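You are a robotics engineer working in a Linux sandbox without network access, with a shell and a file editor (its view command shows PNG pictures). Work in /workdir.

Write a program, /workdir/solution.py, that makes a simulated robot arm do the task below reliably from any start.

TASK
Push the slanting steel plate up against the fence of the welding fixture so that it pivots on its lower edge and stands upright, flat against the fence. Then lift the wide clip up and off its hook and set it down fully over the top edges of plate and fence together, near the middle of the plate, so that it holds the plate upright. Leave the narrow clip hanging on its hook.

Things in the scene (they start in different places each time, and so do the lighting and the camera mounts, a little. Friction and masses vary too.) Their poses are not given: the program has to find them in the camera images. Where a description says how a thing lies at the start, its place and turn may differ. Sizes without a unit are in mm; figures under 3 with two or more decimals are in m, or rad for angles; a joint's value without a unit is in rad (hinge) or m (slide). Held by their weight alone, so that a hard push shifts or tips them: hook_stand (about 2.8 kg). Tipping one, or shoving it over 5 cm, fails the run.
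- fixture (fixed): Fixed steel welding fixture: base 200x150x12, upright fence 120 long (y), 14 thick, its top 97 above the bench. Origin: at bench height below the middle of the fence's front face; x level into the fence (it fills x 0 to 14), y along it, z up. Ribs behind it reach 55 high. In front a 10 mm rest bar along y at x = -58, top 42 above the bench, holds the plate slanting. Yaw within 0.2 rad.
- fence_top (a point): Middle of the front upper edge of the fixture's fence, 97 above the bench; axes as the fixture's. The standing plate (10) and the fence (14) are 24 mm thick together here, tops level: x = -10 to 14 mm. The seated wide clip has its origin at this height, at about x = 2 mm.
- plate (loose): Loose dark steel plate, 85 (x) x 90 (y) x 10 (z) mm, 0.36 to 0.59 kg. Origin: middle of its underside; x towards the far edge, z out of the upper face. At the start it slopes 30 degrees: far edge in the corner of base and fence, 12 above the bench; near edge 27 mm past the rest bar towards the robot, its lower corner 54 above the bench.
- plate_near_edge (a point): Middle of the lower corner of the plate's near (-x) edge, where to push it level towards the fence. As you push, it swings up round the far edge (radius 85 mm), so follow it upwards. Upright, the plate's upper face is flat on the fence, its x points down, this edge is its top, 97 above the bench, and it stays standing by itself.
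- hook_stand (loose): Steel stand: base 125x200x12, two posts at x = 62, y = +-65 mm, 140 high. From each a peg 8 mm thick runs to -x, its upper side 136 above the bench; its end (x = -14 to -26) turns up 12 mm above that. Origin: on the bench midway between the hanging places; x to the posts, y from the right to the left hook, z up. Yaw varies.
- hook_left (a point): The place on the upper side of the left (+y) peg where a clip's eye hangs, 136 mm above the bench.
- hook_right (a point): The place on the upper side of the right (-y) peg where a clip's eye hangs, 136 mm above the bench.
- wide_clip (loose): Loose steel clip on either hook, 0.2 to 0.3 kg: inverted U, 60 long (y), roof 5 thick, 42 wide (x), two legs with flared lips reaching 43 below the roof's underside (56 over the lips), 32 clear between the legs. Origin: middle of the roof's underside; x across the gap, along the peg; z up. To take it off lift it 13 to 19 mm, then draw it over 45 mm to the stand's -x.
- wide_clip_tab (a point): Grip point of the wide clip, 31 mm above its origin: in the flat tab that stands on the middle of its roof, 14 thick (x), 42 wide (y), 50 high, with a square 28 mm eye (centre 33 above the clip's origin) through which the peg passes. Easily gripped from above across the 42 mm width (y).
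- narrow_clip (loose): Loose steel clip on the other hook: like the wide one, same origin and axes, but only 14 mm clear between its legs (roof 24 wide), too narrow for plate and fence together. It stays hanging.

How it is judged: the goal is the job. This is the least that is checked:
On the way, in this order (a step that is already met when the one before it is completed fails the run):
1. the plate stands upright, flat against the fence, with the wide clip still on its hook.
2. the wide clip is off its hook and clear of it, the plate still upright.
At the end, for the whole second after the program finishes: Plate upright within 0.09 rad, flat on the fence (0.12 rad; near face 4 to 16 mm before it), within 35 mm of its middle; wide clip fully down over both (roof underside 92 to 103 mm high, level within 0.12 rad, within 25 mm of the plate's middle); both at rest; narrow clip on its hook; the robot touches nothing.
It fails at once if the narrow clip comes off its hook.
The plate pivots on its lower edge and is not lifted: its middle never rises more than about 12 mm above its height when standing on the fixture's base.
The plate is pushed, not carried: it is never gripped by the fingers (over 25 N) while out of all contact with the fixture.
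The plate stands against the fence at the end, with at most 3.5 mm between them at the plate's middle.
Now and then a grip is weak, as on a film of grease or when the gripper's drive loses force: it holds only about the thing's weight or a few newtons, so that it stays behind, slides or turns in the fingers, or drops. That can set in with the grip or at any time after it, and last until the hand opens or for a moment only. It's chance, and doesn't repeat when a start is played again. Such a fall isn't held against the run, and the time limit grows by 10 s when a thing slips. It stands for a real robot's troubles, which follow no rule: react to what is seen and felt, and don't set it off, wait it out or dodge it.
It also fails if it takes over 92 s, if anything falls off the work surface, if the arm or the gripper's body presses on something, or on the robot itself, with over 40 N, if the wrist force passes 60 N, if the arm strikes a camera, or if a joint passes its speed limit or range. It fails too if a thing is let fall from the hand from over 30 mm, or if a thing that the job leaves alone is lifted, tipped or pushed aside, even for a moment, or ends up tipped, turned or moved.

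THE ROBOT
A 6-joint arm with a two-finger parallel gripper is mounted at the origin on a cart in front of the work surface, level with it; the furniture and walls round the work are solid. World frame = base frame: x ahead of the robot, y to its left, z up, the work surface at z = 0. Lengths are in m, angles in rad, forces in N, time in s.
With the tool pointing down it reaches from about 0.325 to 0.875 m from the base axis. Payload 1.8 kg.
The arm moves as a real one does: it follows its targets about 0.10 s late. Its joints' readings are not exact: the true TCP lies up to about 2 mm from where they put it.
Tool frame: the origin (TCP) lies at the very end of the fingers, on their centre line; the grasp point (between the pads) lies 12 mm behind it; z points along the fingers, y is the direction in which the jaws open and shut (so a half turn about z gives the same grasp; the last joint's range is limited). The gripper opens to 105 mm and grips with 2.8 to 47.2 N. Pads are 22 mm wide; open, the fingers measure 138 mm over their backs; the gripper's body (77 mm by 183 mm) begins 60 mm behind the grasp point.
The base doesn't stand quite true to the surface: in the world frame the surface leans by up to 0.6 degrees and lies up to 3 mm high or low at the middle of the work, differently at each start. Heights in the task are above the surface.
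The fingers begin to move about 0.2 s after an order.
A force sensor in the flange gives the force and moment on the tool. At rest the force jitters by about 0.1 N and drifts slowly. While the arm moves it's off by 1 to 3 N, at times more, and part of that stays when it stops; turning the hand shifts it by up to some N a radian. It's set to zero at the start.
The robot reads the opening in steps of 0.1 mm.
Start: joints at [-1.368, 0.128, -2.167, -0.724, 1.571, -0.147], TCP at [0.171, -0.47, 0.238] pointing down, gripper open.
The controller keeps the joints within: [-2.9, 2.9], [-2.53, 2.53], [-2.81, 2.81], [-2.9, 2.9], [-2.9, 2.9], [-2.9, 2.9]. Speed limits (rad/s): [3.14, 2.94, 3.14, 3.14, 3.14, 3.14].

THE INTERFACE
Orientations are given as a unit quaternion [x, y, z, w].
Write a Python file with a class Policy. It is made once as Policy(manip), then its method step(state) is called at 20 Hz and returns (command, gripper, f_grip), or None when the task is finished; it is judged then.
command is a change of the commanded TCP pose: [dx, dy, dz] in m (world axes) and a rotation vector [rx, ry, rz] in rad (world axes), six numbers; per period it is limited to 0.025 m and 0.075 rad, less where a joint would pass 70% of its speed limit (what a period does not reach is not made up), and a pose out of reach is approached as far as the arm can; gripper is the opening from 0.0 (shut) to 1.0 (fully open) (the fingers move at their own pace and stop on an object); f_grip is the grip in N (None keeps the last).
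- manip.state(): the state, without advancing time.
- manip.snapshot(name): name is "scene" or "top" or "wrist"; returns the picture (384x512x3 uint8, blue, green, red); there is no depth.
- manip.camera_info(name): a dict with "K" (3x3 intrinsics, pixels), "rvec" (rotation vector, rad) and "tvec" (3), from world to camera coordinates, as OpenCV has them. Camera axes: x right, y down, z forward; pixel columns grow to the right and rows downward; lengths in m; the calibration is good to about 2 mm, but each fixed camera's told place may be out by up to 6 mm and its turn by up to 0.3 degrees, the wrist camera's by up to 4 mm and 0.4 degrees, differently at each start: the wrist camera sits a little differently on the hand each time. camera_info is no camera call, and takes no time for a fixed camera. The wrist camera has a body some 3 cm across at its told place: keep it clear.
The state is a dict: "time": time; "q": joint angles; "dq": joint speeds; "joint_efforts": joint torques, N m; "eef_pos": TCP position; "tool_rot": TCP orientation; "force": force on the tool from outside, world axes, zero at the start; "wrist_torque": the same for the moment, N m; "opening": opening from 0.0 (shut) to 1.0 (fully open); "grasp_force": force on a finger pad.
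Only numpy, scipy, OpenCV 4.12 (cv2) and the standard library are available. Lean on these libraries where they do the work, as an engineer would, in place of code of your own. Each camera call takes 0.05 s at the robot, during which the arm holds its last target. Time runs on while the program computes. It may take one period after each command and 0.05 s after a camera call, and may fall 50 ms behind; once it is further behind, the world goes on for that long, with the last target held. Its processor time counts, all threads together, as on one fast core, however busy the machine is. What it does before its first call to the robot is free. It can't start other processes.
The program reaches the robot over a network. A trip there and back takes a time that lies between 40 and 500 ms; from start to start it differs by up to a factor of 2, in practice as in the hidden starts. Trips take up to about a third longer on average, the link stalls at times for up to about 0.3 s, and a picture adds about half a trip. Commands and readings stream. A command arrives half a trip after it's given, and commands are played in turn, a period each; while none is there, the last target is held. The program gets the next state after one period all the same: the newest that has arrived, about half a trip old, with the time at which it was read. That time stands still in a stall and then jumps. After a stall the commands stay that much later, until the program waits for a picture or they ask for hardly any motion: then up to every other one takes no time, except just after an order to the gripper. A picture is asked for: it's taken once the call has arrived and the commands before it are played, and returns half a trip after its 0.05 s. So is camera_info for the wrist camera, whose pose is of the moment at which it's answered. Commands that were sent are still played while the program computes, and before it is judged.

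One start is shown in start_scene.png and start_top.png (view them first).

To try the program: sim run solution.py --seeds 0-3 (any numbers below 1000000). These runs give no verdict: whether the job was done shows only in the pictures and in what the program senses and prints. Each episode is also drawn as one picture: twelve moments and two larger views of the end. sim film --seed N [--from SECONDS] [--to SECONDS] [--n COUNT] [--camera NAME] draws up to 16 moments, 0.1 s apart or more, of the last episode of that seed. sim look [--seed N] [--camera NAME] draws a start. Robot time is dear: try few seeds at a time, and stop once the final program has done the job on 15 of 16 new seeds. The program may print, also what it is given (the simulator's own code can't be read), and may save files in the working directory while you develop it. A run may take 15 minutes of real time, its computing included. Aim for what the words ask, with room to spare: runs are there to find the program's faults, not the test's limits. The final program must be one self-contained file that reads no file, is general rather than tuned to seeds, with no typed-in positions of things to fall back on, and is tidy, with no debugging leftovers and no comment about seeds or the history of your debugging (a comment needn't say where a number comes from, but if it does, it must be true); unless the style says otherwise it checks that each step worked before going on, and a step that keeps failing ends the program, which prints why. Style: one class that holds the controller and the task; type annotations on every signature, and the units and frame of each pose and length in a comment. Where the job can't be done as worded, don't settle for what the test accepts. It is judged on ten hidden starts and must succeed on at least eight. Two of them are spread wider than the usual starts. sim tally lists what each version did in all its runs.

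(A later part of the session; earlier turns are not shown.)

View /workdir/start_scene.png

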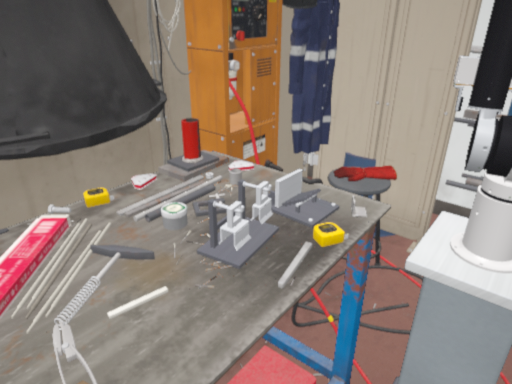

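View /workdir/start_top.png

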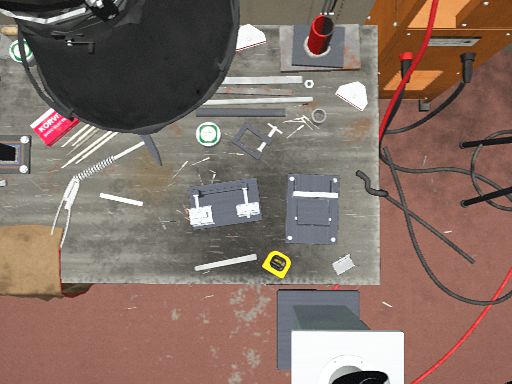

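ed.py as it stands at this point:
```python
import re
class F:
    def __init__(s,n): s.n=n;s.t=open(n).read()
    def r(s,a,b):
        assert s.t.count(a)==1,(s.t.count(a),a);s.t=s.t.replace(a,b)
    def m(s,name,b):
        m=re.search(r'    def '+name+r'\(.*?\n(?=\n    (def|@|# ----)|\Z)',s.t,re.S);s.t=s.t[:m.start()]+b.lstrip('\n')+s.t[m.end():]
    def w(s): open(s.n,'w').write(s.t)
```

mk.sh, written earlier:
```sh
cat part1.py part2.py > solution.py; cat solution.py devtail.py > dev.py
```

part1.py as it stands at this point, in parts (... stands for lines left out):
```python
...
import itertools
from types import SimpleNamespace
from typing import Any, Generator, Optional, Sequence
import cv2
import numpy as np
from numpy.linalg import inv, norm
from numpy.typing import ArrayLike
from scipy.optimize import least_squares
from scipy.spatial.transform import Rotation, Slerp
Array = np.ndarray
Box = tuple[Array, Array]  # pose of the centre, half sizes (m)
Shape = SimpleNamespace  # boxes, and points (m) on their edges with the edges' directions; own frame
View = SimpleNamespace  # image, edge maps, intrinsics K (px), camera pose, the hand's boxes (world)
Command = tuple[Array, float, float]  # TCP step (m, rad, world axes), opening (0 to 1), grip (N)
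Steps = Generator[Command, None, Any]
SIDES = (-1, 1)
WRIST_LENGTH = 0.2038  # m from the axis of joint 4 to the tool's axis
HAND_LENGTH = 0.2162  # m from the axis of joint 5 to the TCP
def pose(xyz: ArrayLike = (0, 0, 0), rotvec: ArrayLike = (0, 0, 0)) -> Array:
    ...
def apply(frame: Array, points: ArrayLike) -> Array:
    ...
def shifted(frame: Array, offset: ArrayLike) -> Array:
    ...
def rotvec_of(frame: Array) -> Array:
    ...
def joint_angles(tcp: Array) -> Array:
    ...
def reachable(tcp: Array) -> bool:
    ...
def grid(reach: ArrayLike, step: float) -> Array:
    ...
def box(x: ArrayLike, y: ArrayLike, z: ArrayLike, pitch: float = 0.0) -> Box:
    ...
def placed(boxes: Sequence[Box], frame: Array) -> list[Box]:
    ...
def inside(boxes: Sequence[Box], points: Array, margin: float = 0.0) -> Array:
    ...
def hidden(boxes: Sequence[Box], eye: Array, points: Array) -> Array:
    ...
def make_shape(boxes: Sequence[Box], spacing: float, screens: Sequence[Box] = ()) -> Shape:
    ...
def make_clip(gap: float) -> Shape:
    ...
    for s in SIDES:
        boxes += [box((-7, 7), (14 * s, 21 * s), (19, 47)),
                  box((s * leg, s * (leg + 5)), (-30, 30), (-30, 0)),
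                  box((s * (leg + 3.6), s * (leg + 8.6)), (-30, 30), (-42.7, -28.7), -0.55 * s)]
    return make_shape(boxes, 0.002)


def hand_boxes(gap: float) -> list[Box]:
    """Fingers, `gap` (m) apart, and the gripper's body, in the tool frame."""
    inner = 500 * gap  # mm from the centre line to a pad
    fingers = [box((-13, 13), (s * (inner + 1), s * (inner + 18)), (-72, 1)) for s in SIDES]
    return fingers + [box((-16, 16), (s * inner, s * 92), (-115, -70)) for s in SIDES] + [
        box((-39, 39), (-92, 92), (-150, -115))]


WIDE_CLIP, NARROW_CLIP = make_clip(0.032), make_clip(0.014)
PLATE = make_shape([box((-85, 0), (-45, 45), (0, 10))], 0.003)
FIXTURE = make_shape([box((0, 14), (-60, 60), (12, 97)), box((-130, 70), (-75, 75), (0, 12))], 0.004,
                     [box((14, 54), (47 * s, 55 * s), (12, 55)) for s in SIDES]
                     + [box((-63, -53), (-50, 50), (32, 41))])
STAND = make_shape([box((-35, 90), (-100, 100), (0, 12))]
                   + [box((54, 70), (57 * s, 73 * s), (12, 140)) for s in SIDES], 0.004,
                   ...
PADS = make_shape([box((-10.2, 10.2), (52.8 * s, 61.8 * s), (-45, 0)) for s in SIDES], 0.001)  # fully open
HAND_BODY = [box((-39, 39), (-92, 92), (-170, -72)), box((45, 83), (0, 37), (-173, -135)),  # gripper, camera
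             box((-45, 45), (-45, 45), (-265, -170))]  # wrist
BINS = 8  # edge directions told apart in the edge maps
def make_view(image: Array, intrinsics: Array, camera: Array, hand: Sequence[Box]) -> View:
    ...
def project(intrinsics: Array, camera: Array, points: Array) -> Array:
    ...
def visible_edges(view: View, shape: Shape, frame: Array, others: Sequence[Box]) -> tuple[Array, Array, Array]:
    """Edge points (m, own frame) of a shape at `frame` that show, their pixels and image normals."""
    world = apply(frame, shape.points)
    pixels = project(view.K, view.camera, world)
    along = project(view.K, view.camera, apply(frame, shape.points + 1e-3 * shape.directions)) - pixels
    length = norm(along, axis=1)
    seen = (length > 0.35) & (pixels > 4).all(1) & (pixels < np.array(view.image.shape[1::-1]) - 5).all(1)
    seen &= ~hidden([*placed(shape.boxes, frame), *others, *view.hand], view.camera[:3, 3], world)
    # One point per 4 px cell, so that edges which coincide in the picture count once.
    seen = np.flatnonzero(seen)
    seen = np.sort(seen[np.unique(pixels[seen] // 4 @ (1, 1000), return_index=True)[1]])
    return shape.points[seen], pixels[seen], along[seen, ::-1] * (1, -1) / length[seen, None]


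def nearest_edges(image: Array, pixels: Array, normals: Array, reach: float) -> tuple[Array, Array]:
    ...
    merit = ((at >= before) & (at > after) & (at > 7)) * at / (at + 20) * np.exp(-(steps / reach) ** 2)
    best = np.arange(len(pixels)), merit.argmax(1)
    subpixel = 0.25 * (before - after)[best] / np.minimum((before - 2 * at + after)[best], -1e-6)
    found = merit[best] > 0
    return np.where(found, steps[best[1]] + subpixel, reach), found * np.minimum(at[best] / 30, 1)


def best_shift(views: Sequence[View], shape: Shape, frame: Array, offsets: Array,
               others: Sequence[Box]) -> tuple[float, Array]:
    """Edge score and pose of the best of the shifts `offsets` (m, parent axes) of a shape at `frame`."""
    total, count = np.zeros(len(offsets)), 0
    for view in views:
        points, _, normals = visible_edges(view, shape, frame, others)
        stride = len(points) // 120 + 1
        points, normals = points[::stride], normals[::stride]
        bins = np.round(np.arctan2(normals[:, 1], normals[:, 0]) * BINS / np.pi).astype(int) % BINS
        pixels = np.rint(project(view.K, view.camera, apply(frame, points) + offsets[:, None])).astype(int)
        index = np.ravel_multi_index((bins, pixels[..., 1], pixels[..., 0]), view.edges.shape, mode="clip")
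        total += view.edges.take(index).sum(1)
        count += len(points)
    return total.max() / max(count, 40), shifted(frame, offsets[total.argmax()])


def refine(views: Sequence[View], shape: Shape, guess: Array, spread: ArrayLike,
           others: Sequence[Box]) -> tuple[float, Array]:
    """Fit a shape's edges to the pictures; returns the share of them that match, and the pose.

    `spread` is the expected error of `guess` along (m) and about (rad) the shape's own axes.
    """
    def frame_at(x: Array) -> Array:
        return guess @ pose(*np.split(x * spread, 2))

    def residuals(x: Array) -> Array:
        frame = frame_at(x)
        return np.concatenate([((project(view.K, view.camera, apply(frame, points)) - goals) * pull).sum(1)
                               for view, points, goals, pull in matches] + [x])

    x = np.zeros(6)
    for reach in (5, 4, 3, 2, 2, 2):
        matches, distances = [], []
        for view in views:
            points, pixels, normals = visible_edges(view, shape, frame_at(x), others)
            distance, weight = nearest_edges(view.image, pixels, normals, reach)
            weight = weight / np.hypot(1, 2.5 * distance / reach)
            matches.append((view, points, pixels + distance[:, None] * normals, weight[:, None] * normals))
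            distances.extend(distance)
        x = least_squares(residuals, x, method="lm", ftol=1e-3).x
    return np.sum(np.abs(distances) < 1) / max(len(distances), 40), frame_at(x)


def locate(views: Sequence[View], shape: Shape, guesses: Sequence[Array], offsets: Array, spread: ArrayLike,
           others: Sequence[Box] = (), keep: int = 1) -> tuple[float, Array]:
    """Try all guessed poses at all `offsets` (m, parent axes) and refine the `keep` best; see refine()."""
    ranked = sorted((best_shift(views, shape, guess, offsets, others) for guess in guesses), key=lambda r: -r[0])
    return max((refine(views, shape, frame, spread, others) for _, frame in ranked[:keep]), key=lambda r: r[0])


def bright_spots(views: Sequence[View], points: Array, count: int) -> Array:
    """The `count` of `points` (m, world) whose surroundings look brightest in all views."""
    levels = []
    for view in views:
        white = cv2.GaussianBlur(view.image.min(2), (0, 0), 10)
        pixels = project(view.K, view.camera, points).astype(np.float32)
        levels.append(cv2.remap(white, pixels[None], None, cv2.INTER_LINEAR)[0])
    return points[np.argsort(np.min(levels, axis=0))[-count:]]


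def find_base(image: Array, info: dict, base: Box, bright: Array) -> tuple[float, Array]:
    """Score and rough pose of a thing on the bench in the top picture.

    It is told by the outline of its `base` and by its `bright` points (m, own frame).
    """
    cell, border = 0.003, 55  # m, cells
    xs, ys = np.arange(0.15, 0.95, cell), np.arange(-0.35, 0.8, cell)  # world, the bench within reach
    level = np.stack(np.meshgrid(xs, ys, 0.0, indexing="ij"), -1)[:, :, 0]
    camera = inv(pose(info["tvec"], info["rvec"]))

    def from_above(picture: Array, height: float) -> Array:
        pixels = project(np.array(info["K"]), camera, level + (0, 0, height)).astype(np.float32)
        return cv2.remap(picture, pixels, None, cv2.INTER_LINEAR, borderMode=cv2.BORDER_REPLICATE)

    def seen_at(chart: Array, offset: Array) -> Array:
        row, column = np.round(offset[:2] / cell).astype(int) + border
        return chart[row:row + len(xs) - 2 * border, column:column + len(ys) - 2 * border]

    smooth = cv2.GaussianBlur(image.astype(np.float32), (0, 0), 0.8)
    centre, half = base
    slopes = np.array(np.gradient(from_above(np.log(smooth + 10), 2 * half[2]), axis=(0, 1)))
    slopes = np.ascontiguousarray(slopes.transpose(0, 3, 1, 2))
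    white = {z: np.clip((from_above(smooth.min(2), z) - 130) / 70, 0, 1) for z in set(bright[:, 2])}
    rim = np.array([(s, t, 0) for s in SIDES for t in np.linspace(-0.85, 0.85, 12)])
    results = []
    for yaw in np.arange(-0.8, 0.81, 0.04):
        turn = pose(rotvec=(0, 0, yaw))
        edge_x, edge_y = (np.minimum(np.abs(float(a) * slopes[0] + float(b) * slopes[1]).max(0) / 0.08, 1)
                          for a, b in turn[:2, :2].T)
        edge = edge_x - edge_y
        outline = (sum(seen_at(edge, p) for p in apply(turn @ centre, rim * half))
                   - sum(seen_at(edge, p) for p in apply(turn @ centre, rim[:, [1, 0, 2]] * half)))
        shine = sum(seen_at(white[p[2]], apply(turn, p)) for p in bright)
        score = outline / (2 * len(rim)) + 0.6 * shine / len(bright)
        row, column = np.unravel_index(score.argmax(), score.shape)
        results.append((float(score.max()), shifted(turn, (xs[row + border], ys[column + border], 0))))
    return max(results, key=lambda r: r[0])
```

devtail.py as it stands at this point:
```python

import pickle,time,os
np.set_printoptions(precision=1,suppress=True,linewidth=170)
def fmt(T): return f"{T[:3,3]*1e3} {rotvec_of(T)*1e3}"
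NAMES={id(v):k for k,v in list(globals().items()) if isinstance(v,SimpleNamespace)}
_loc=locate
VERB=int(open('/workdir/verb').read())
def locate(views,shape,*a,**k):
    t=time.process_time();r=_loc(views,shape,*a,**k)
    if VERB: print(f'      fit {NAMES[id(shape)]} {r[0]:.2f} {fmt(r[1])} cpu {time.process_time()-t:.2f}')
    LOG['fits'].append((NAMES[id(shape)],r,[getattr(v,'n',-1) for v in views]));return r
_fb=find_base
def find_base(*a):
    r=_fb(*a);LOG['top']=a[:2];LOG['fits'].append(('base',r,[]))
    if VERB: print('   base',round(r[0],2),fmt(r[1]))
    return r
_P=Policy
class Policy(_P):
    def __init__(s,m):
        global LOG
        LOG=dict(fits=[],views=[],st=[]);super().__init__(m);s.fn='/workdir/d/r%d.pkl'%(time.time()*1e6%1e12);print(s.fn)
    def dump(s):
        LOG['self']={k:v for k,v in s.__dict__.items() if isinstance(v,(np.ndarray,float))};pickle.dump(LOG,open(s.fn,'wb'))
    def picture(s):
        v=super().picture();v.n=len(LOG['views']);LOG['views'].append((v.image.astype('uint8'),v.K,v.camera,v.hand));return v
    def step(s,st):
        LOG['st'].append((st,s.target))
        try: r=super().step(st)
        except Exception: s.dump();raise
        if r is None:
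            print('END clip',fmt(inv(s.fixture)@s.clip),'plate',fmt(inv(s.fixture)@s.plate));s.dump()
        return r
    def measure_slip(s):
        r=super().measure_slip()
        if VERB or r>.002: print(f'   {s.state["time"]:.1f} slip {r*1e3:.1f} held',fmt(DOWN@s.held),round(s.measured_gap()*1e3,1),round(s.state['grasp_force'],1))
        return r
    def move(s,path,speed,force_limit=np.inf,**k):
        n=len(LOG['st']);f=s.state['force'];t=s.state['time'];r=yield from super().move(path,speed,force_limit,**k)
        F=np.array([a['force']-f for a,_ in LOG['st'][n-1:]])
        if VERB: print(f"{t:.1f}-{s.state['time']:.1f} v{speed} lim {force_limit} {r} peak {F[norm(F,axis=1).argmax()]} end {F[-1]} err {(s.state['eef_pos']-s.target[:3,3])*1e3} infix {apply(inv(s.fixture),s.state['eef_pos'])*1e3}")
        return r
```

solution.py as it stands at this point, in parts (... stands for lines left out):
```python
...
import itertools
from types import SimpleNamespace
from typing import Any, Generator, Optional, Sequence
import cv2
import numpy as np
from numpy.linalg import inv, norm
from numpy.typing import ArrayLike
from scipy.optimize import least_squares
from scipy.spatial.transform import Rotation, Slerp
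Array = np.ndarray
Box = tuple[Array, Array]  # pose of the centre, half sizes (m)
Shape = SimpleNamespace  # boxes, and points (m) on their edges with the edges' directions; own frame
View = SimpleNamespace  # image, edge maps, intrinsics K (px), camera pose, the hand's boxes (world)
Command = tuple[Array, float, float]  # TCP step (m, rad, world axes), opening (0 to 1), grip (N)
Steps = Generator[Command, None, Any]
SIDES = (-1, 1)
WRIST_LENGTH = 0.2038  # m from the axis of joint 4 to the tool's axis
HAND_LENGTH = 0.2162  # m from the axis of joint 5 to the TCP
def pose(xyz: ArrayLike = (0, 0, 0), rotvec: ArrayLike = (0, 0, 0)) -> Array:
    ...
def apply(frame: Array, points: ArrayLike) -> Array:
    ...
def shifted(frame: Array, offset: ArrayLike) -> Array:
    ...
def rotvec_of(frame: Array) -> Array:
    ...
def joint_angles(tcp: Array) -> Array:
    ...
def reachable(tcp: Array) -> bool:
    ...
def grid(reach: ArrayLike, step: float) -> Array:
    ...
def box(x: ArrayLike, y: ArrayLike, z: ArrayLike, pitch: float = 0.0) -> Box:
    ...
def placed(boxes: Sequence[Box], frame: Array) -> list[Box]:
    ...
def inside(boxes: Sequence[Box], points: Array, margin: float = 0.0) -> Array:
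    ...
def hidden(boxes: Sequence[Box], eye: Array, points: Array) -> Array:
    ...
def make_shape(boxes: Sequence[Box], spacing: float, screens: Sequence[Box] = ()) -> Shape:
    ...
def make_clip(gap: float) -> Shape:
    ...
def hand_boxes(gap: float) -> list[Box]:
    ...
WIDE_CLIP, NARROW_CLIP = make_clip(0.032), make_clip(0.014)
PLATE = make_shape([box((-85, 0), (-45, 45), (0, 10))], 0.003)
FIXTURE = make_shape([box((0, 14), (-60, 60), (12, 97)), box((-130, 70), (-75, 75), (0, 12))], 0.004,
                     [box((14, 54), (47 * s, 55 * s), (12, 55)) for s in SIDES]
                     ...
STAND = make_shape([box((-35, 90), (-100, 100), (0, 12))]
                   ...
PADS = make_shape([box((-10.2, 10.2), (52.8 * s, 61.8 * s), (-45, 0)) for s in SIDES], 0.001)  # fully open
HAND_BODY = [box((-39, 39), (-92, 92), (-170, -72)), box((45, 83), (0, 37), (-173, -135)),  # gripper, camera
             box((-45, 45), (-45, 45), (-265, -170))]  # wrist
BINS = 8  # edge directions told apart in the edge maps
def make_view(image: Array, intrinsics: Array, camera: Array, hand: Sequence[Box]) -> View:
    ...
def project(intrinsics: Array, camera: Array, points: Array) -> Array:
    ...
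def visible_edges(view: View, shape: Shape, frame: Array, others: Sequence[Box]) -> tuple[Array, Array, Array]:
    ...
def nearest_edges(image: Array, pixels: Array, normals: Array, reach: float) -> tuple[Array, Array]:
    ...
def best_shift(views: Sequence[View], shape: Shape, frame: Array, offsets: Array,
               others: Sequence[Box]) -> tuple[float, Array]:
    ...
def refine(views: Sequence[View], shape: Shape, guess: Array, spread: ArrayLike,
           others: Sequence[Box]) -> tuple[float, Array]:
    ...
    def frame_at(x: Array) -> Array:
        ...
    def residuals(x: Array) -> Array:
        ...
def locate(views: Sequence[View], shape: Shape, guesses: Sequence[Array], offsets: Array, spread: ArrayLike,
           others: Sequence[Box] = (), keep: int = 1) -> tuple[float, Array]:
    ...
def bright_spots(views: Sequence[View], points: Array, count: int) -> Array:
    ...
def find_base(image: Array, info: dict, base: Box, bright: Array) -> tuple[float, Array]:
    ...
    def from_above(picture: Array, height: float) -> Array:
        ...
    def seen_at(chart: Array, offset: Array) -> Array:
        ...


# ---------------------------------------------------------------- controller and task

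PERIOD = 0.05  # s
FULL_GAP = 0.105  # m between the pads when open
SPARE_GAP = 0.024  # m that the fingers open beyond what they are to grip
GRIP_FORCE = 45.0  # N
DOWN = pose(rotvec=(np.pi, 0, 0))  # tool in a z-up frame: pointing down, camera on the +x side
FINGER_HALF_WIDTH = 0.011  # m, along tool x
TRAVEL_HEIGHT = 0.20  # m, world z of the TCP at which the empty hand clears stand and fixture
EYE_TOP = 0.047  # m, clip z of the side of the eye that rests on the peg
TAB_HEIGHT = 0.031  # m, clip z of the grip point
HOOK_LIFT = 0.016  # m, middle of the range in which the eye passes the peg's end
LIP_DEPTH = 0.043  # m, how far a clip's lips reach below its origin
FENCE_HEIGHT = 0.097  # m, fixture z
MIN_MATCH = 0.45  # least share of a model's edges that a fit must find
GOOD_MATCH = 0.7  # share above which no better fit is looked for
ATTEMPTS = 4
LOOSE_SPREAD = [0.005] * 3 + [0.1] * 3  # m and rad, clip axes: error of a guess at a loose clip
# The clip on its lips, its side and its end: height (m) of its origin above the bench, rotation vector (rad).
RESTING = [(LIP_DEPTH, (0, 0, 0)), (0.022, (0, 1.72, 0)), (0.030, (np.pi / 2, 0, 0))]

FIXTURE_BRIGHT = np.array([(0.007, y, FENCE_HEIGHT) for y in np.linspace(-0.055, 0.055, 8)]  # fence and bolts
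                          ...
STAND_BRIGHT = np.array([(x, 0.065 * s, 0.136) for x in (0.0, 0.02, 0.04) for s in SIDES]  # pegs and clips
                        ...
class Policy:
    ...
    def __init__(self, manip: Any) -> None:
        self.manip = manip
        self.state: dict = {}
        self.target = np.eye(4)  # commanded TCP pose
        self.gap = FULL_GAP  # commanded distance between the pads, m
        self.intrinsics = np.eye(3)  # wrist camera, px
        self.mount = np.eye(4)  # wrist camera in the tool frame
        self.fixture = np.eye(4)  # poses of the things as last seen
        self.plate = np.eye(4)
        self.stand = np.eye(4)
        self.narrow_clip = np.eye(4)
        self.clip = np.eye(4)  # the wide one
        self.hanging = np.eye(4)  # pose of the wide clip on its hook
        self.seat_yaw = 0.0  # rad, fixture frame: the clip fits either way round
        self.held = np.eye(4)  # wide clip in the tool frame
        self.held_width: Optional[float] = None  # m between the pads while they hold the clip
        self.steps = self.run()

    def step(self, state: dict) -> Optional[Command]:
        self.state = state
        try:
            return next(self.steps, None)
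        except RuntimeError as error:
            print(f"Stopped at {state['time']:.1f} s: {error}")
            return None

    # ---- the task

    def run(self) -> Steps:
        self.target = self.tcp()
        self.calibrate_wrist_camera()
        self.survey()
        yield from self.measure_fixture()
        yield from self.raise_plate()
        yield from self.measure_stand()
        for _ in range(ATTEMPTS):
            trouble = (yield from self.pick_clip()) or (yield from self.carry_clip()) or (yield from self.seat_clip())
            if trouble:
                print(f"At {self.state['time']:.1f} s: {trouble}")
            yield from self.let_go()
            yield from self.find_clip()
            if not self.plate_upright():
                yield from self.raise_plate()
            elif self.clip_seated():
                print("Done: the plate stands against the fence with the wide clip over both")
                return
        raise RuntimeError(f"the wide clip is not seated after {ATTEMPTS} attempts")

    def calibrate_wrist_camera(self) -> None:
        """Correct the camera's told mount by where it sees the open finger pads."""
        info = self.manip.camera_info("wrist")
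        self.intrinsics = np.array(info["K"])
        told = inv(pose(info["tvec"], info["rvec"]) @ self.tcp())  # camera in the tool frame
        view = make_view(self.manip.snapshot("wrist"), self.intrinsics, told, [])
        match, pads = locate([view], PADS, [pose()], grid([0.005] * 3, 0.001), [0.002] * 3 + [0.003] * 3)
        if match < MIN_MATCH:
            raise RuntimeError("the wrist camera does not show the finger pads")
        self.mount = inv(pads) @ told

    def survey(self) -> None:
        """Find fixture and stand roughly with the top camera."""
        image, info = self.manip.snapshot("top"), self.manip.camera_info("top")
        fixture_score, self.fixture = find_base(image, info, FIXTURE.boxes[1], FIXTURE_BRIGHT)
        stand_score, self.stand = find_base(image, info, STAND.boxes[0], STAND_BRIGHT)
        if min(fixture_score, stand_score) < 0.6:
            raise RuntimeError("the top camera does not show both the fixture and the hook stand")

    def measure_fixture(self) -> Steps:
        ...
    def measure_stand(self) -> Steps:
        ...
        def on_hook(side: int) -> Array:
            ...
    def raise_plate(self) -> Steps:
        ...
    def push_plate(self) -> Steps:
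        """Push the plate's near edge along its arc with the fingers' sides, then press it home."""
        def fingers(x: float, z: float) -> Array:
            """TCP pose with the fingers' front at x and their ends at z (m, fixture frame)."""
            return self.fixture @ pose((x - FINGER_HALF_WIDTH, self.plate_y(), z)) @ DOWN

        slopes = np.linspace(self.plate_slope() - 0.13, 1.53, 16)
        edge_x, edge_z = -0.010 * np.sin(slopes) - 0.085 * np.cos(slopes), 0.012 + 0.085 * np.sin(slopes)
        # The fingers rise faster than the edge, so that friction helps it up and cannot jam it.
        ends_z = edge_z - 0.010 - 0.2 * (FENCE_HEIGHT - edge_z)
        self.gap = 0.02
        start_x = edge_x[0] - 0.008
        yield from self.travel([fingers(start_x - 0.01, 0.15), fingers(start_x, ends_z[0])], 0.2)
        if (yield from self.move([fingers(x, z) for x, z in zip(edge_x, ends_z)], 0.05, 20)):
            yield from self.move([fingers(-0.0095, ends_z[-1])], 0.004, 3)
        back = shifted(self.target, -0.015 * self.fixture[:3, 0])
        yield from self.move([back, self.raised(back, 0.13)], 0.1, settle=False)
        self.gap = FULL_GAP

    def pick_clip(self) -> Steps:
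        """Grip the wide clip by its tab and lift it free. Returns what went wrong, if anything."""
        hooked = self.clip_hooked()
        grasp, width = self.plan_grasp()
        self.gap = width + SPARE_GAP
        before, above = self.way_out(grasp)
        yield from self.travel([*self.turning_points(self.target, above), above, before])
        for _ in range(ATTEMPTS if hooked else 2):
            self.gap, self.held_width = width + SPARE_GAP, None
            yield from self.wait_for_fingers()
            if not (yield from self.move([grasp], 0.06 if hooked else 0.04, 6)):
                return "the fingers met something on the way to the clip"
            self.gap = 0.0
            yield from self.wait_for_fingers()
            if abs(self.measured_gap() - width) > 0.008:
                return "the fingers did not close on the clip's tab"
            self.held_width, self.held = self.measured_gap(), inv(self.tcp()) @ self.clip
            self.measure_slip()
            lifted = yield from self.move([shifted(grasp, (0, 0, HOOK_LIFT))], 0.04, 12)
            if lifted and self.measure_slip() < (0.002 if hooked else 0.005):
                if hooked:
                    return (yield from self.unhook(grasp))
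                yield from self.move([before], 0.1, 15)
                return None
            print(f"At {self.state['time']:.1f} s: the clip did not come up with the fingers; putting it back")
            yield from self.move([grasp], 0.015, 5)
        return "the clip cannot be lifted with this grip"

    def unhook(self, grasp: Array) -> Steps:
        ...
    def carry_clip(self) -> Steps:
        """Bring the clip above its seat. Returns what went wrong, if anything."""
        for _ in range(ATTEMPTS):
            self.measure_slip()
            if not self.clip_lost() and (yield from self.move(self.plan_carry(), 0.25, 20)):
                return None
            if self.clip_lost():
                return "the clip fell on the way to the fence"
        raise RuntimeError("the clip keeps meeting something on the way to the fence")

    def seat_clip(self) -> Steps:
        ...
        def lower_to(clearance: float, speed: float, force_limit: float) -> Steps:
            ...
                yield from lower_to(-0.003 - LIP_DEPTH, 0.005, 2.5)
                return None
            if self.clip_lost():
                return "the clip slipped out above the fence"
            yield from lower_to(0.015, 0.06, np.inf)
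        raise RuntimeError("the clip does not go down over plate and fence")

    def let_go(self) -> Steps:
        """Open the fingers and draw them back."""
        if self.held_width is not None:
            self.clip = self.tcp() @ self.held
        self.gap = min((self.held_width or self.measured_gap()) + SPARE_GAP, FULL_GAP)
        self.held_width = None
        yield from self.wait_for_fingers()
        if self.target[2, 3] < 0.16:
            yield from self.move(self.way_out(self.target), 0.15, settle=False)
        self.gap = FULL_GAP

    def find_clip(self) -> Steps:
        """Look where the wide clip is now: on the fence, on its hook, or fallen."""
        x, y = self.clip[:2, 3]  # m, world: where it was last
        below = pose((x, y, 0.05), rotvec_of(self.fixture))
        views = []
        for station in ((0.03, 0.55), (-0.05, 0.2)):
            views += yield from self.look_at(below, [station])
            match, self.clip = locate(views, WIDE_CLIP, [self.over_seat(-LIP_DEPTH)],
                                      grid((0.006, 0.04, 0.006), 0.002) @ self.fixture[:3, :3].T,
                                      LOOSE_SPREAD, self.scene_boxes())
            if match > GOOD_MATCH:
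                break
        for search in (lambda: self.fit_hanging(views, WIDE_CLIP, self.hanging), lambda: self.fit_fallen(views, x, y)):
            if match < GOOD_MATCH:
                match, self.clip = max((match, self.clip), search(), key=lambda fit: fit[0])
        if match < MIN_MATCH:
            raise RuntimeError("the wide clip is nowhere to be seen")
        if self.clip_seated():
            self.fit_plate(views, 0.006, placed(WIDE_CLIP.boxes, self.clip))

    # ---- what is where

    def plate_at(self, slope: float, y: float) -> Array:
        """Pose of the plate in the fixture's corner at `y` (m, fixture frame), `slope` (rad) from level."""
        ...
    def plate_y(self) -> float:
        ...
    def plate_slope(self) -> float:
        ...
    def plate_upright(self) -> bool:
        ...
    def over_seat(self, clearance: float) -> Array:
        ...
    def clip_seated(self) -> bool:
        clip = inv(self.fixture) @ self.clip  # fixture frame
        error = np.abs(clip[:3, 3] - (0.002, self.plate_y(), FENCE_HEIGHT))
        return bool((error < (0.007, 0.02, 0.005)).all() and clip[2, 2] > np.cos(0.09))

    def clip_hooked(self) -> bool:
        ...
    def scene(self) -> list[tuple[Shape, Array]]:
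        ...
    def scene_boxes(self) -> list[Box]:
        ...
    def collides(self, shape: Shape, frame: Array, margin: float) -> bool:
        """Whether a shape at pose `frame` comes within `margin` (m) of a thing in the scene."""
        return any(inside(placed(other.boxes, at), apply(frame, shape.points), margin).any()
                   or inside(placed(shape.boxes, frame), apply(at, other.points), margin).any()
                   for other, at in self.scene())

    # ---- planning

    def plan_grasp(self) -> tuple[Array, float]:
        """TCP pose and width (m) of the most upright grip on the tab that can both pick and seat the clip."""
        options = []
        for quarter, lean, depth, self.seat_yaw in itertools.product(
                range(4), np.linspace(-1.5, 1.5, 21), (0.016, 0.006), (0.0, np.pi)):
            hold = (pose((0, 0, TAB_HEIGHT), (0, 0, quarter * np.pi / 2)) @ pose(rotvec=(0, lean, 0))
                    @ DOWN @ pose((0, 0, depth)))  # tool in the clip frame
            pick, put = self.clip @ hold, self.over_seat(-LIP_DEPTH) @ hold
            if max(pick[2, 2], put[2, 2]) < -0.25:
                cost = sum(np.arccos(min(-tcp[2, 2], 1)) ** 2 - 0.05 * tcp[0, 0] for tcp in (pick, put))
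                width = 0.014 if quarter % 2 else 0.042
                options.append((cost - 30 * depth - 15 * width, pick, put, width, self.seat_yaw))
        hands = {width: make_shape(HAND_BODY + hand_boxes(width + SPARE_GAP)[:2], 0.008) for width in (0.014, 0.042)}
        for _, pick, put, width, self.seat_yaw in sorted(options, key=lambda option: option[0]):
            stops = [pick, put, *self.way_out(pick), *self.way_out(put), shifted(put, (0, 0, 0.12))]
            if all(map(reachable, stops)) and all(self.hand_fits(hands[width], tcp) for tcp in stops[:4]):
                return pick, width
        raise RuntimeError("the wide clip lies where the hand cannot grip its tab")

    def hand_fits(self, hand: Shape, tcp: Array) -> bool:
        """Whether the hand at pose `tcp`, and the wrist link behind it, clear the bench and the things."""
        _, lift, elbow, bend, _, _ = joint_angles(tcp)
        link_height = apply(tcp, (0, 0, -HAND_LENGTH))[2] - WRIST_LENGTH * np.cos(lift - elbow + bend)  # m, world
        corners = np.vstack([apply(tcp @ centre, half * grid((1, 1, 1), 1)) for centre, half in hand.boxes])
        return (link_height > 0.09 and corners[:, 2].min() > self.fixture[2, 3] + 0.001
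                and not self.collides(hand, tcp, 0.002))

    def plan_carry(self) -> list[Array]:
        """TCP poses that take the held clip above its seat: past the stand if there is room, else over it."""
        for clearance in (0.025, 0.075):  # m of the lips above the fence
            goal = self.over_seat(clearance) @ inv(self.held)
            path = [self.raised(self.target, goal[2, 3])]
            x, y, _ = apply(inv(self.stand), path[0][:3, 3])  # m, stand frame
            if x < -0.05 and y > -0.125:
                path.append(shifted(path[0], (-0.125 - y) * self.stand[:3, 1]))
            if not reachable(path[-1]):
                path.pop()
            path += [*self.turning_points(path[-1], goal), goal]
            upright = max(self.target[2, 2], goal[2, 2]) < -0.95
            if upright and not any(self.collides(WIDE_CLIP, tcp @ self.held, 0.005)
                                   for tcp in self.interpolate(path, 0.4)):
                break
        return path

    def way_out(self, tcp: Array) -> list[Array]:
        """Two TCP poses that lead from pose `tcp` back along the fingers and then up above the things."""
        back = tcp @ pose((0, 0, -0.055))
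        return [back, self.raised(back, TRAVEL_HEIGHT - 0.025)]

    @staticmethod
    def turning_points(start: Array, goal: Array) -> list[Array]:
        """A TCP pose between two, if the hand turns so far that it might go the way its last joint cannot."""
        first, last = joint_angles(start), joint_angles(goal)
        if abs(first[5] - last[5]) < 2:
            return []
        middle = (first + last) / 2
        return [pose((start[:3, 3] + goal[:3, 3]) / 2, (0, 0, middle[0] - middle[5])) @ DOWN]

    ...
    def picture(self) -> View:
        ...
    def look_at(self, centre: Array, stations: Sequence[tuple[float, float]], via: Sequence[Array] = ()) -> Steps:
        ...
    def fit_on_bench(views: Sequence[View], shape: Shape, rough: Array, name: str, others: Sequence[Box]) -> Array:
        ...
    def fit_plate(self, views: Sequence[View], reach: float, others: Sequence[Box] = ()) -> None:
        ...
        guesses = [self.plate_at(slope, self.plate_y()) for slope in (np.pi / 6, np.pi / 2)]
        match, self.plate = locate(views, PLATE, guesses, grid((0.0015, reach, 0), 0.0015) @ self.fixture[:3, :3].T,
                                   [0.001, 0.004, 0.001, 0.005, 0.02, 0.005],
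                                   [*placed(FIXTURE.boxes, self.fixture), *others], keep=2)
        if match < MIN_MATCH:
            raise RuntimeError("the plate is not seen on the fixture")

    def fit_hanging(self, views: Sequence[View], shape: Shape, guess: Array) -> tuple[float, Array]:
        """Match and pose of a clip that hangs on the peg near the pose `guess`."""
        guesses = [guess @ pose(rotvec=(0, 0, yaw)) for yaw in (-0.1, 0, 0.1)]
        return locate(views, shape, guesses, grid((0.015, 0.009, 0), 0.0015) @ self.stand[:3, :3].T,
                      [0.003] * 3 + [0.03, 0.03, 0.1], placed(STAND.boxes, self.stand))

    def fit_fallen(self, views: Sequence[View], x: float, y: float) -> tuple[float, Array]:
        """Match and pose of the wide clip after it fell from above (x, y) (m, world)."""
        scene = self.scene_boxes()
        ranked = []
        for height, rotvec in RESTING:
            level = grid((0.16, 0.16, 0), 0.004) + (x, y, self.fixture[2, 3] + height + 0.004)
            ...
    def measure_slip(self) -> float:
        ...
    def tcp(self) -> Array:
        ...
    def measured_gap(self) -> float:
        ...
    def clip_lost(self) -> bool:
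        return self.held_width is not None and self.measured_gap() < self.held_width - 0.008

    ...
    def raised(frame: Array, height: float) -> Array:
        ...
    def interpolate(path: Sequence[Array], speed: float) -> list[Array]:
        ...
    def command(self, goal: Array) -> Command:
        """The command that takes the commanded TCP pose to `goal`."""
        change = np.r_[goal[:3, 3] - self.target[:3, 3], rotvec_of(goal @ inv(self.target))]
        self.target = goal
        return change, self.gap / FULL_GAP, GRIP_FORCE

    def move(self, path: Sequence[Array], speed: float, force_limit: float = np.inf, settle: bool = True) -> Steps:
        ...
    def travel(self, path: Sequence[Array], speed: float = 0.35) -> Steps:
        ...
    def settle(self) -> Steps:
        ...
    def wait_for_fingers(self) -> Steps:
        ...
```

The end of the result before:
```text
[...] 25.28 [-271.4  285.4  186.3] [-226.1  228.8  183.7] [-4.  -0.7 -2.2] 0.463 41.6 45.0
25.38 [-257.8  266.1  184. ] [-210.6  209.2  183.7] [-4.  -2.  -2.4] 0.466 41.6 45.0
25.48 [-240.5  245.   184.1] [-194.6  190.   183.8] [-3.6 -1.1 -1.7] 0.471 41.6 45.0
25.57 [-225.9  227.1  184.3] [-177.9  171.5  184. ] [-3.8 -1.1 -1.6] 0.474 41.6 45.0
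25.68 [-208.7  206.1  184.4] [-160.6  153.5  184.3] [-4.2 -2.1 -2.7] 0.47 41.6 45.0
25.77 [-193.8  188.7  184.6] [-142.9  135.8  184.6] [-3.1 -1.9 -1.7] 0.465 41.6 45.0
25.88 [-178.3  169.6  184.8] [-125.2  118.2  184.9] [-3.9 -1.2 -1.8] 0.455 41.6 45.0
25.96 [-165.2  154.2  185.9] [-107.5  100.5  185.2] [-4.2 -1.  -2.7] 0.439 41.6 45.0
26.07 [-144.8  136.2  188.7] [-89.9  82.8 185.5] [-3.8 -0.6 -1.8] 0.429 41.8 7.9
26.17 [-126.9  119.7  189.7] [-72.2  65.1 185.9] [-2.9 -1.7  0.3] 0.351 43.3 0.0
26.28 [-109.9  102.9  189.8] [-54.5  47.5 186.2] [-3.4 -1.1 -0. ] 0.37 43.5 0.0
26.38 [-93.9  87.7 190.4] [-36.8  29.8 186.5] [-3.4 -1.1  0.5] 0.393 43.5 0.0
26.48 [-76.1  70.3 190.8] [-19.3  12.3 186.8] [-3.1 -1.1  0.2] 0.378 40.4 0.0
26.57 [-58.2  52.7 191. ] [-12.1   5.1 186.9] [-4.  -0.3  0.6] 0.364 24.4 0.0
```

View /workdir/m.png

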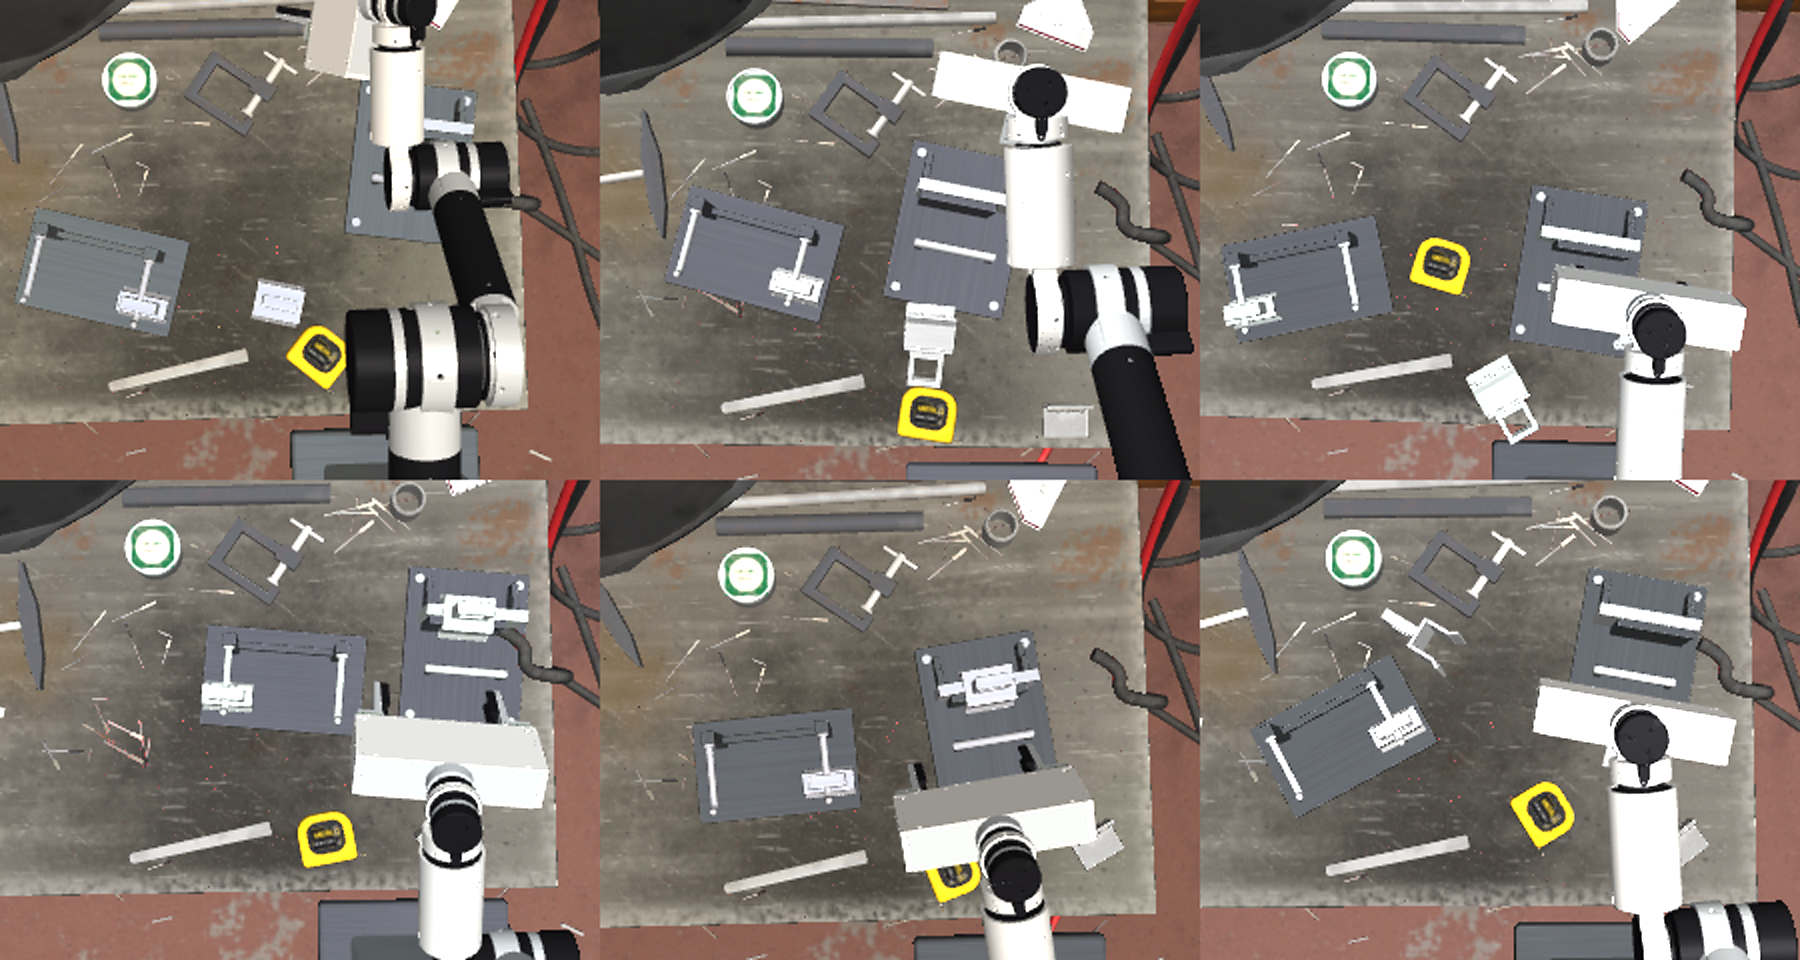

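```bash
cd /workdir; export OPENBLAS_NUM_THREADS=1; python3 - <<'E'
from ed import F
f=F('part1.py')
a=f.t.index('def bright_spots');b=f.t.index('def find_base')
f.t=f.t[:a]+'''def brightness(view: View, points: Array) -> Array:
    """How white (0 to 255) the picture is within about 10 mm of each of `points` (m, world)."""
    blur = 0.01 * view.K[0, 0] / norm(points.mean(0) - view.camera[:3, 3])  # px
    pixels = project(view.K, view.camera, points).astype(np.float32)
    return cv2.remap(cv2.GaussianBlur(view.image.min(2), (0, 0), blur), pixels[None], None, cv2.INTER_LINEAR)[0]


'''+f.t[b:]
f.r("def find_base(image: Array, info: dict,","def find_base(view: View,")
f.r('''    camera = inv(pose(info["tvec"], info["rvec"]))
''','')
f.r('np.array(info["K"]), camera,','view.K, view.camera,')
f.r("GaussianBlur(image.astype(np.float32),","GaussianBlur(view.image,")
f.r("max(count, 40)","max(count, MIN_POINTS * len(views))")
f.r("max(len(distances), 40)","max(len(distances), MIN_POINTS * len(views))")
f.r("edge maps\n\n","edge maps\nMIN_POINTS = 45  # edge points per view below which a fit's score is marked down\n\n")
f.w()
f=F('part2.py')
f.m('run','''
    def run(self) -> Steps:
        self.target = self.tcp()
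        self.calibrate_wrist_camera()
        self.survey()
        yield from self.measure_fixture()
        yield from self.raise_plate()
        yield from self.measure_stand()
        for _ in range(ATTEMPTS):
            trouble = yield from self.pick_clip()
            if not trouble and self.stopover is not None:
                trouble = yield from self.stand_clip_up()
            elif not trouble:
                trouble = (yield from self.carry_clip()) or (yield from self.seat_clip())
            if trouble:
                print(f"At {self.state['time']:.1f} s: {trouble}")
            yield from self.let_go()
            yield from self.find_clip()
            if self.clip_seated():
                if not self.plate_upright():
                    raise RuntimeError("the wide clip is on the fence, but the plate does not stand under it")
                print("Done: the plate stands against the fence with the wide clip over both")
                return
            if not self.plate_upright():
                yield from self.raise_plate()
        raise RuntimeError(f"the wide clip is not seated after {ATTEMPTS} attempts")
''')
f.r('''        fixture_score, self.fixture = find_base(image, info,''','''        self.overview = make_view(image, np.array(info["K"]), inv(pose(info["tvec"], info["rvec"])), [])
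        fixture_score, self.fixture = find_base(self.overview,''')
f.r("find_base(image, info,","find_base(self.overview,")
f.r('''        self.intrinsics = np.eye''','''        self.grip = SOFT_GRIP  # commanded grip, N
        self.overview: Optional[View] = None  # top picture of the start
        self.intrinsics = np.eye''')
f.r('''        self.held = np.eye(4)''','''        self.stopover: Optional[Array] = None  # pose in which to stand a fallen clip before gripping it anew
        self.held = np.eye(4)''')
f.r("GRIP_FORCE = 45.0  # N","SOFT_GRIP, FIRM_GRIP = 18.0, 45.0  # N, for closing on the clip and for carrying it")
f.r("FULL_GAP, GRIP_FORCE","FULL_GAP, self.grip")
f.r('''            self.gap = 0.0
''','''            self.gap, self.grip = 0.0, SOFT_GRIP
''')
f.r('''@ self.clip
            self.measure_slip()
''','''@ self.clip
            self.grip = FIRM_GRIP
            yield self.command(self.target)
            self.measure_slip()
''')
f.r('''        grasp, width = self.plan_grasp()
''','''        grasp, width = self.plan_grasp()
        in_hand = inv(grasp) @ self.clip  # clip in the tool frame
''')
f.r("self.measured_gap(), inv(self.tcp()) @ self.clip","self.measured_gap(), in_hand")
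f.r('''        self.state = state
        try''','''        self.state = state
        if self.held_width is not None and state["grasp_force"] > 1 and not self.clip_lost():
            self.clip = self.tcp() @ self.held
        try''')
f.r('''        if self.held_width is not None:
            self.clip = self.tcp() @ self.held
        self.gap = min''','''        self.gap = min''')
f.r("self.held_width - 0.008","self.held_width - 0.005")
f.r('''    def let_go(''','''    def stand_clip_up(self) -> Steps:
        """Turn the held clip upright and set it on the bench. Returns what went wrong, if anything."""
        above = shifted(self.stopover, (0, 0, 0.04)) @ inv(self.held)
        high = [self.raised(tcp, 0.13) for tcp in (self.target, above)]
        turned = yield from self.move([high[0], *self.turning_points(*high), high[1], above], 0.15, 20)
        self.measure_slip()
        if self.clip_lost():
            return "the clip fell while it was turned upright"
        if not turned:
            raise RuntimeError("the clip met something while it was turned upright")
        down = self.stopover @ inv(self.held)
        if (yield from self.move([shifted(down, (0, 0, 0.007))], 0.04, 5)):
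            yield from self.move([shifted(down, (0, 0, -0.004))], 0.006, 2.5)
        return None

    def let_go(''')
f.m('find_clip','''
    def find_clip(self) -> Steps:
        """Look where the wide clip is now, first where it was last held, then round that place."""
        last = self.clip[:2, 3]  # m, world
        for x, y in last + np.array([(0, 0), (0, 0.14), (0, -0.14)]):
            below = pose((x, y, 0.05), rotvec_of(self.fixture))
            views = yield from self.look_at(below, [(0.03, 0.55)])
            match, self.clip = self.fit_on_fence(views)
            if match < GOOD_MATCH or not self.clip_seated():
                views += yield from self.look_at(below, [(-0.05, 0.2)])
                match, self.clip = best_of([self.fit_on_fence(views), self.fit_hanging(views, WIDE_CLIP, self.hanging)])
            if match < GOOD_MATCH:
                match, self.clip = best_of([(match, self.clip), self.fit_fallen(views, x, y)])
            if match > MIN_CLIP_MATCH:
                if norm(self.fixture[:2, 3] - (x, y)) < 0.08:
                    self.fit_plate(views, 0.006, placed(WIDE_CLIP.boxes, self.clip))
                return
        raise RuntimeError("the wide clip is nowhere to be seen")
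''')
f.m('fit_fallen','''
    def fit_on_fence(self, views: Sequence[View]) -> Fit:
        """Match and pose of the wide clip anywhere along the fence's top."""
        offsets = grid((0.008, 0.05, 0.006), 0.002) @ self.fixture[:3, :3].T
        return locate(views, WIDE_CLIP, [self.over_seat(-LIP_DEPTH)], offsets, LOOSE_SPREAD, self.scene_boxes())

    def fit_fallen(self, views: Sequence[View], x: float, y: float) -> Fit:
        """Match and pose of the wide clip after it fell near (x, y) (m, world)."""
        ranked = []
        for height, rotvec in RESTING:
            centre = np.array((x, y, self.fixture[2, 3] + height + 0.004))
            offsets = grid((0.16, 0.16, 0), 0.004)
            now = np.min([brightness(view, centre + offsets) for view in views], axis=0)
            brightened = offsets[np.argsort(now - brightness(self.overview, centre + offsets))[-500:]]
            fits = [best_shift(views, WIDE_CLIP, pose(centre, (0, 0, yaw)) @ pose(rotvec=rotvec), brightened, ())
                    for yaw in np.arange(0, 2 * np.pi if any(rotvec) else np.pi, np.pi / 16)]
            ranked += sorted(fits, key=lambda fit: -fit[0])[:3]
        best, scene = (0.0, self.clip), self.scene_boxes()
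        for _, frame in sorted(ranked, key=lambda fit: -fit[0])[:6]:
            for step in (0.2, 0.1):  # rad: it may lean on something
                guesses = [frame @ pose(rotvec=turn) for turn in grid([step] * 3, step)]
                match, frame = locate(views, WIDE_CLIP, guesses, grid((0.006, 0.006, 0.009), 0.003),
                                      LOOSE_SPREAD, scene, keep=2)
                if not self.collides(WIDE_CLIP, frame, -0.005):
                    best = best_of([best, (match, frame)])
            if best[0] > GOOD_MATCH:
                break
        return best
''')
f.r("guess: Array) -> tuple[float, Array]","guess: Array) -> Fit")
f.r("GOOD_MATCH = 0.7","MIN_CLIP_MATCH = 0.6  # the same for a clip that could be anywhere\nGOOD_MATCH = 0.7")
f.r("grid((0.015, 0.009, 0), 0.0015)","grid((0.018, 0.009, 0), 0.0015)")
f.m('plan_grasp','''
    def plan_grasp(self) -> tuple[Array, float]:
        """TCP pose and width (m) of a grip that can seat the clip or, failing that, stand it on the bench."""
        self.seat_yaw, self.stopover = 0.0, None
        seat = self.over_seat(-LIP_DEPTH)
        plan = self.find_grasp([seat, seat @ pose(rotvec=(0, 0, np.pi))], 0.12)
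        if plan:
            self.seat_yaw = plan[2] * np.pi
            return plan[:2]
        spots = self.standing_places()
        plan = self.find_grasp(spots, 0.07)
        if not plan:
            raise RuntimeError("the wide clip lies where the hand cannot grip its tab")
        self.stopover = spots[plan[2]]
        return plan[:2]

    def standing_places(self) -> list[Array]:
        """Upright poses of the clip on the bench, one for each of eight yaws, at the nearest free place."""
        here = np.array((*self.clip[:2, 3], self.fixture[2, 3] + LIP_DEPTH))
        for offset in sorted(grid((0.05, 0.1, 0), 0.025) + (0.05, 0, 0), key=norm):  # none nearer the bench's edge
            poses = [pose(here + offset, (0, 0, yaw)) for yaw in np.arange(8) * np.pi / 4]
            if not any(self.collides(WIDE_CLIP, frame, 0.008) for frame in poses[:4]):
                return poses
        return []

    def find_grasp(self, goals: Sequence[Array], headroom: float) -> Optional[tuple[Array, float, int]]:
        """The most upright grip on the tab that can lower the clip by `headroom` (m) into one of the poses `goals`.

        Returns the TCP pose for picking, the width (m) gripped and the index of the goal.
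        """
        options = []
        for quarter, lean, depth in itertools.product(range(4), np.linspace(-1.65, 1.65, 23), (0.016, 0.006)):
            hold = (pose((0, 0, TAB_HEIGHT), (0, 0, quarter * np.pi / 2)) @ pose(rotvec=(0, lean, 0))
                    @ DOWN @ pose((0, 0, depth)))  # tool in the clip frame
            width = TAB_WIDTHS[quarter % 2]
            for index, goal in enumerate(goals):
                pick, put = self.clip @ hold, goal @ hold
                if max(pick[2, 2], put[2, 2]) < -0.05:
                    cost = sum(np.arccos(min(-tcp[2, 2], 1)) ** 2 + 0.05 * tcp[1, 1] for tcp in (pick, put))
                    cost -= 0.1 * pick[:3, 1] @ put[:3, 1] + 30 * depth + 15 * width  # little turning, a full grip
                    options.append((cost, pick, put, width, index))
        hands = {width: make_shape(HAND_BODY + finger_boxes(width + SPARE_GAP), 0.008) for width in TAB_WIDTHS}
        for _, pick, put, width, index in sorted(options, key=lambda option: option[0]):
            stops = [pick, put, *self.way_out(pick), *self.way_out(put), shifted(put, (0, 0, headroom))]
            if all(map(reachable, stops)) and all(self.hand_fits(hands[width], tcp) for tcp in stops):
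                return pick, width, index
        return None
''')
f.m('plan_carry','''
    def plan_carry(self) -> list[Array]:
        """TCP poses that take the held clip above its seat: low past the stand if there is room, else over it."""
        goal = self.over_seat(0.025) @ inv(self.held)
        x, y, _ = apply(inv(self.stand), self.target[:3, 3])  # m, stand frame
        beside = shifted(self.target, min(-0.13 - y, 0) * self.stand[:3, 1]) if x < -0.05 else self.target
        if max(self.target[2, 2], goal[2, 2]) < -0.95:
            for first in (beside, self.raised(self.target, goal[2, 3])):
                path = [first, self.raised(beside, goal[2, 3]), *self.turning_points(self.target, goal), goal]
                if all(reachable(tcp) and not self.collides(WIDE_CLIP, tcp @ self.held, 0.005)
                       for tcp in self.interpolate([self.target, *path], CARRY_SPEED)):
                    return path
        goal = self.over_seat(0.075) @ inv(self.held)
        start = self.raised(self.target, goal[2, 3])
        return [start, *self.turning_points(start, goal), goal]
''')
f.r("self.plan_carry(), 0.25,","self.plan_carry(), CARRY_SPEED,")
f.r("EYE_TOP = ","CARRY_SPEED = 0.2  # m/s\nEYE_TOP = ")
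f.r("HOOK_LIFT = ","TAB_WIDTHS = (0.042, 0.014)  # m, along the clip's y and x\nHOOK_LIFT = ")
f.r('''        return [pose((start[:3, 3] + goal[:3, 3]) / 2, (0, 0, middle[0] - middle[5])) @ DOWN]''','''        place = (*(start[:2, 3] + goal[:2, 3]) / 2, max(start[2, 3], goal[2, 3]))
        return [pose(place, (0, 0, middle[0] - middle[5])) @ DOWN]''')
f.r("if abs(first[5] - last[5]) < 2:","if not 2 < abs(first[5] - last[5]) < np.inf:")
f.w()
f=F('part1.py')
a=f.t.index('def hand_boxes');b=f.t.index('WIDE_CLIP, NARROW')
f.t=f.t[:a]+'''def finger_boxes(gap: float) -> list[Box]:
    """The fingers, `gap` (m) apart, in the tool frame."""
    inner = 500 * gap  # mm from the centre line to a pad
    return [box((-12, 12), (s * (inner + 1), s * (inner + 18)), (-72, 0)) for s in SIDES]


def hand_boxes(gap: float) -> list[Box]:
    """What the wrist camera sees of the hand with its fingers `gap` (m) apart, in the tool frame."""
    carriages = [box((-16, 16), (s * 500 * gap, s * 92), (-115, -70)) for s in SIDES]
    return [*finger_boxes(gap), *carriages, box((-39, 39), (-92, 92), (-150, -115))]


'''+f.t[b:]
f.t=f.t.replace("tuple[float, Array]","Fit")
f.r("Command = ","Fit = tuple[float, Array]  # how well a model matches the pictures, and its pose\nCommand = ")
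f.r("def best_shift(",'''def best_of(fits: Sequence[Fit]) -> Fit:
    return max(fits, key=lambda fit: fit[0])


def best_shift(''')
f.r("max((refine(views, shape, frame, spread, others) for _, frame in ranked[:keep]), key=lambda r: r[0])","best_of([refine(views, shape, frame, spread, others) for _, frame in ranked[:keep]])")
f.r("max(results, key=lambda r: r[0])","best_of(results)")
f.w()
f=F('devtail.py');f.r("LOG['top']=a[:2]","LOG['top']=(a[0].image.astype('uint8'),a[0].K,a[0].camera,[])");f.w()
E
sh mk.sh; cat > cov.py <<'E'
from solution import *
import pickle,time
L=pickle.load(open('d/r219033572754.pkl','rb'));p=Policy(None);p.__dict__.update(L['self']);print(p.fixture[:3,3],p.stand[:3,3])
for x,y in((.36,.3),(.38,.15),(.4,.0),(.62,.25)):
  for h,r in [RESTING[0],(.0215,(0,1.72,0)),(.0216,(0,1.84,0)),RESTING[2]]:
    o='';t=time.time()
    for yaw in np.arange(12)*np.pi/6:
        p.clip=pose((x,y,p.fixture[2,3]+h),(0,0,yaw))@pose(rotvec=r)
        try: p.plan_grasp();o+='D' if p.stopover is None else 's'
        except RuntimeError: o+='-'
    print(x,y,h,o,round((time.time()-t)/12,2))
E
python3 cov.py
```

```text
[ 0.58055185  0.14124337 -0.00594813] [ 0.49190698  0.40661113 -0.00649001]
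0.36 0.3 0.043 DDDDDDDDDDDD 0.08
0.36 0.3 0.0215 ---DDDs-sDD- 0.27
0.36 0.3 0.0216 ---ssss--ss- 0.37
0.36 0.3 0.03 DD----DDDDsD 0.29
0.38 0.15 0.043 DDDDDDDDDDDD 0.09
0.38 0.15 0.0215 ssssD----Dss 0.28
0.38 0.15 0.0216 sssss----s-s 0.31
0.38 0.15 0.03 DDDDDDDDs--- 0.15
0.4 0.0 0.043 DDDDDDDDDDDD 0.09
0.4 0.0 0.0215 sDDDs---DDDD 0.19
0.4 0.0 0.0216 ssss-----sss 0.34
0.4 0.0 0.03 DDDDDDDD---D 0.13
0.62 0.25 0.043 DDDDDDDDDDDD 0.09
0.62 0.25 0.0215 ------------ 0.48
0.62 0.25 0.0216 ------------ 0.45
0.62 0.25 0.03 --DDDD------ 0.53
```

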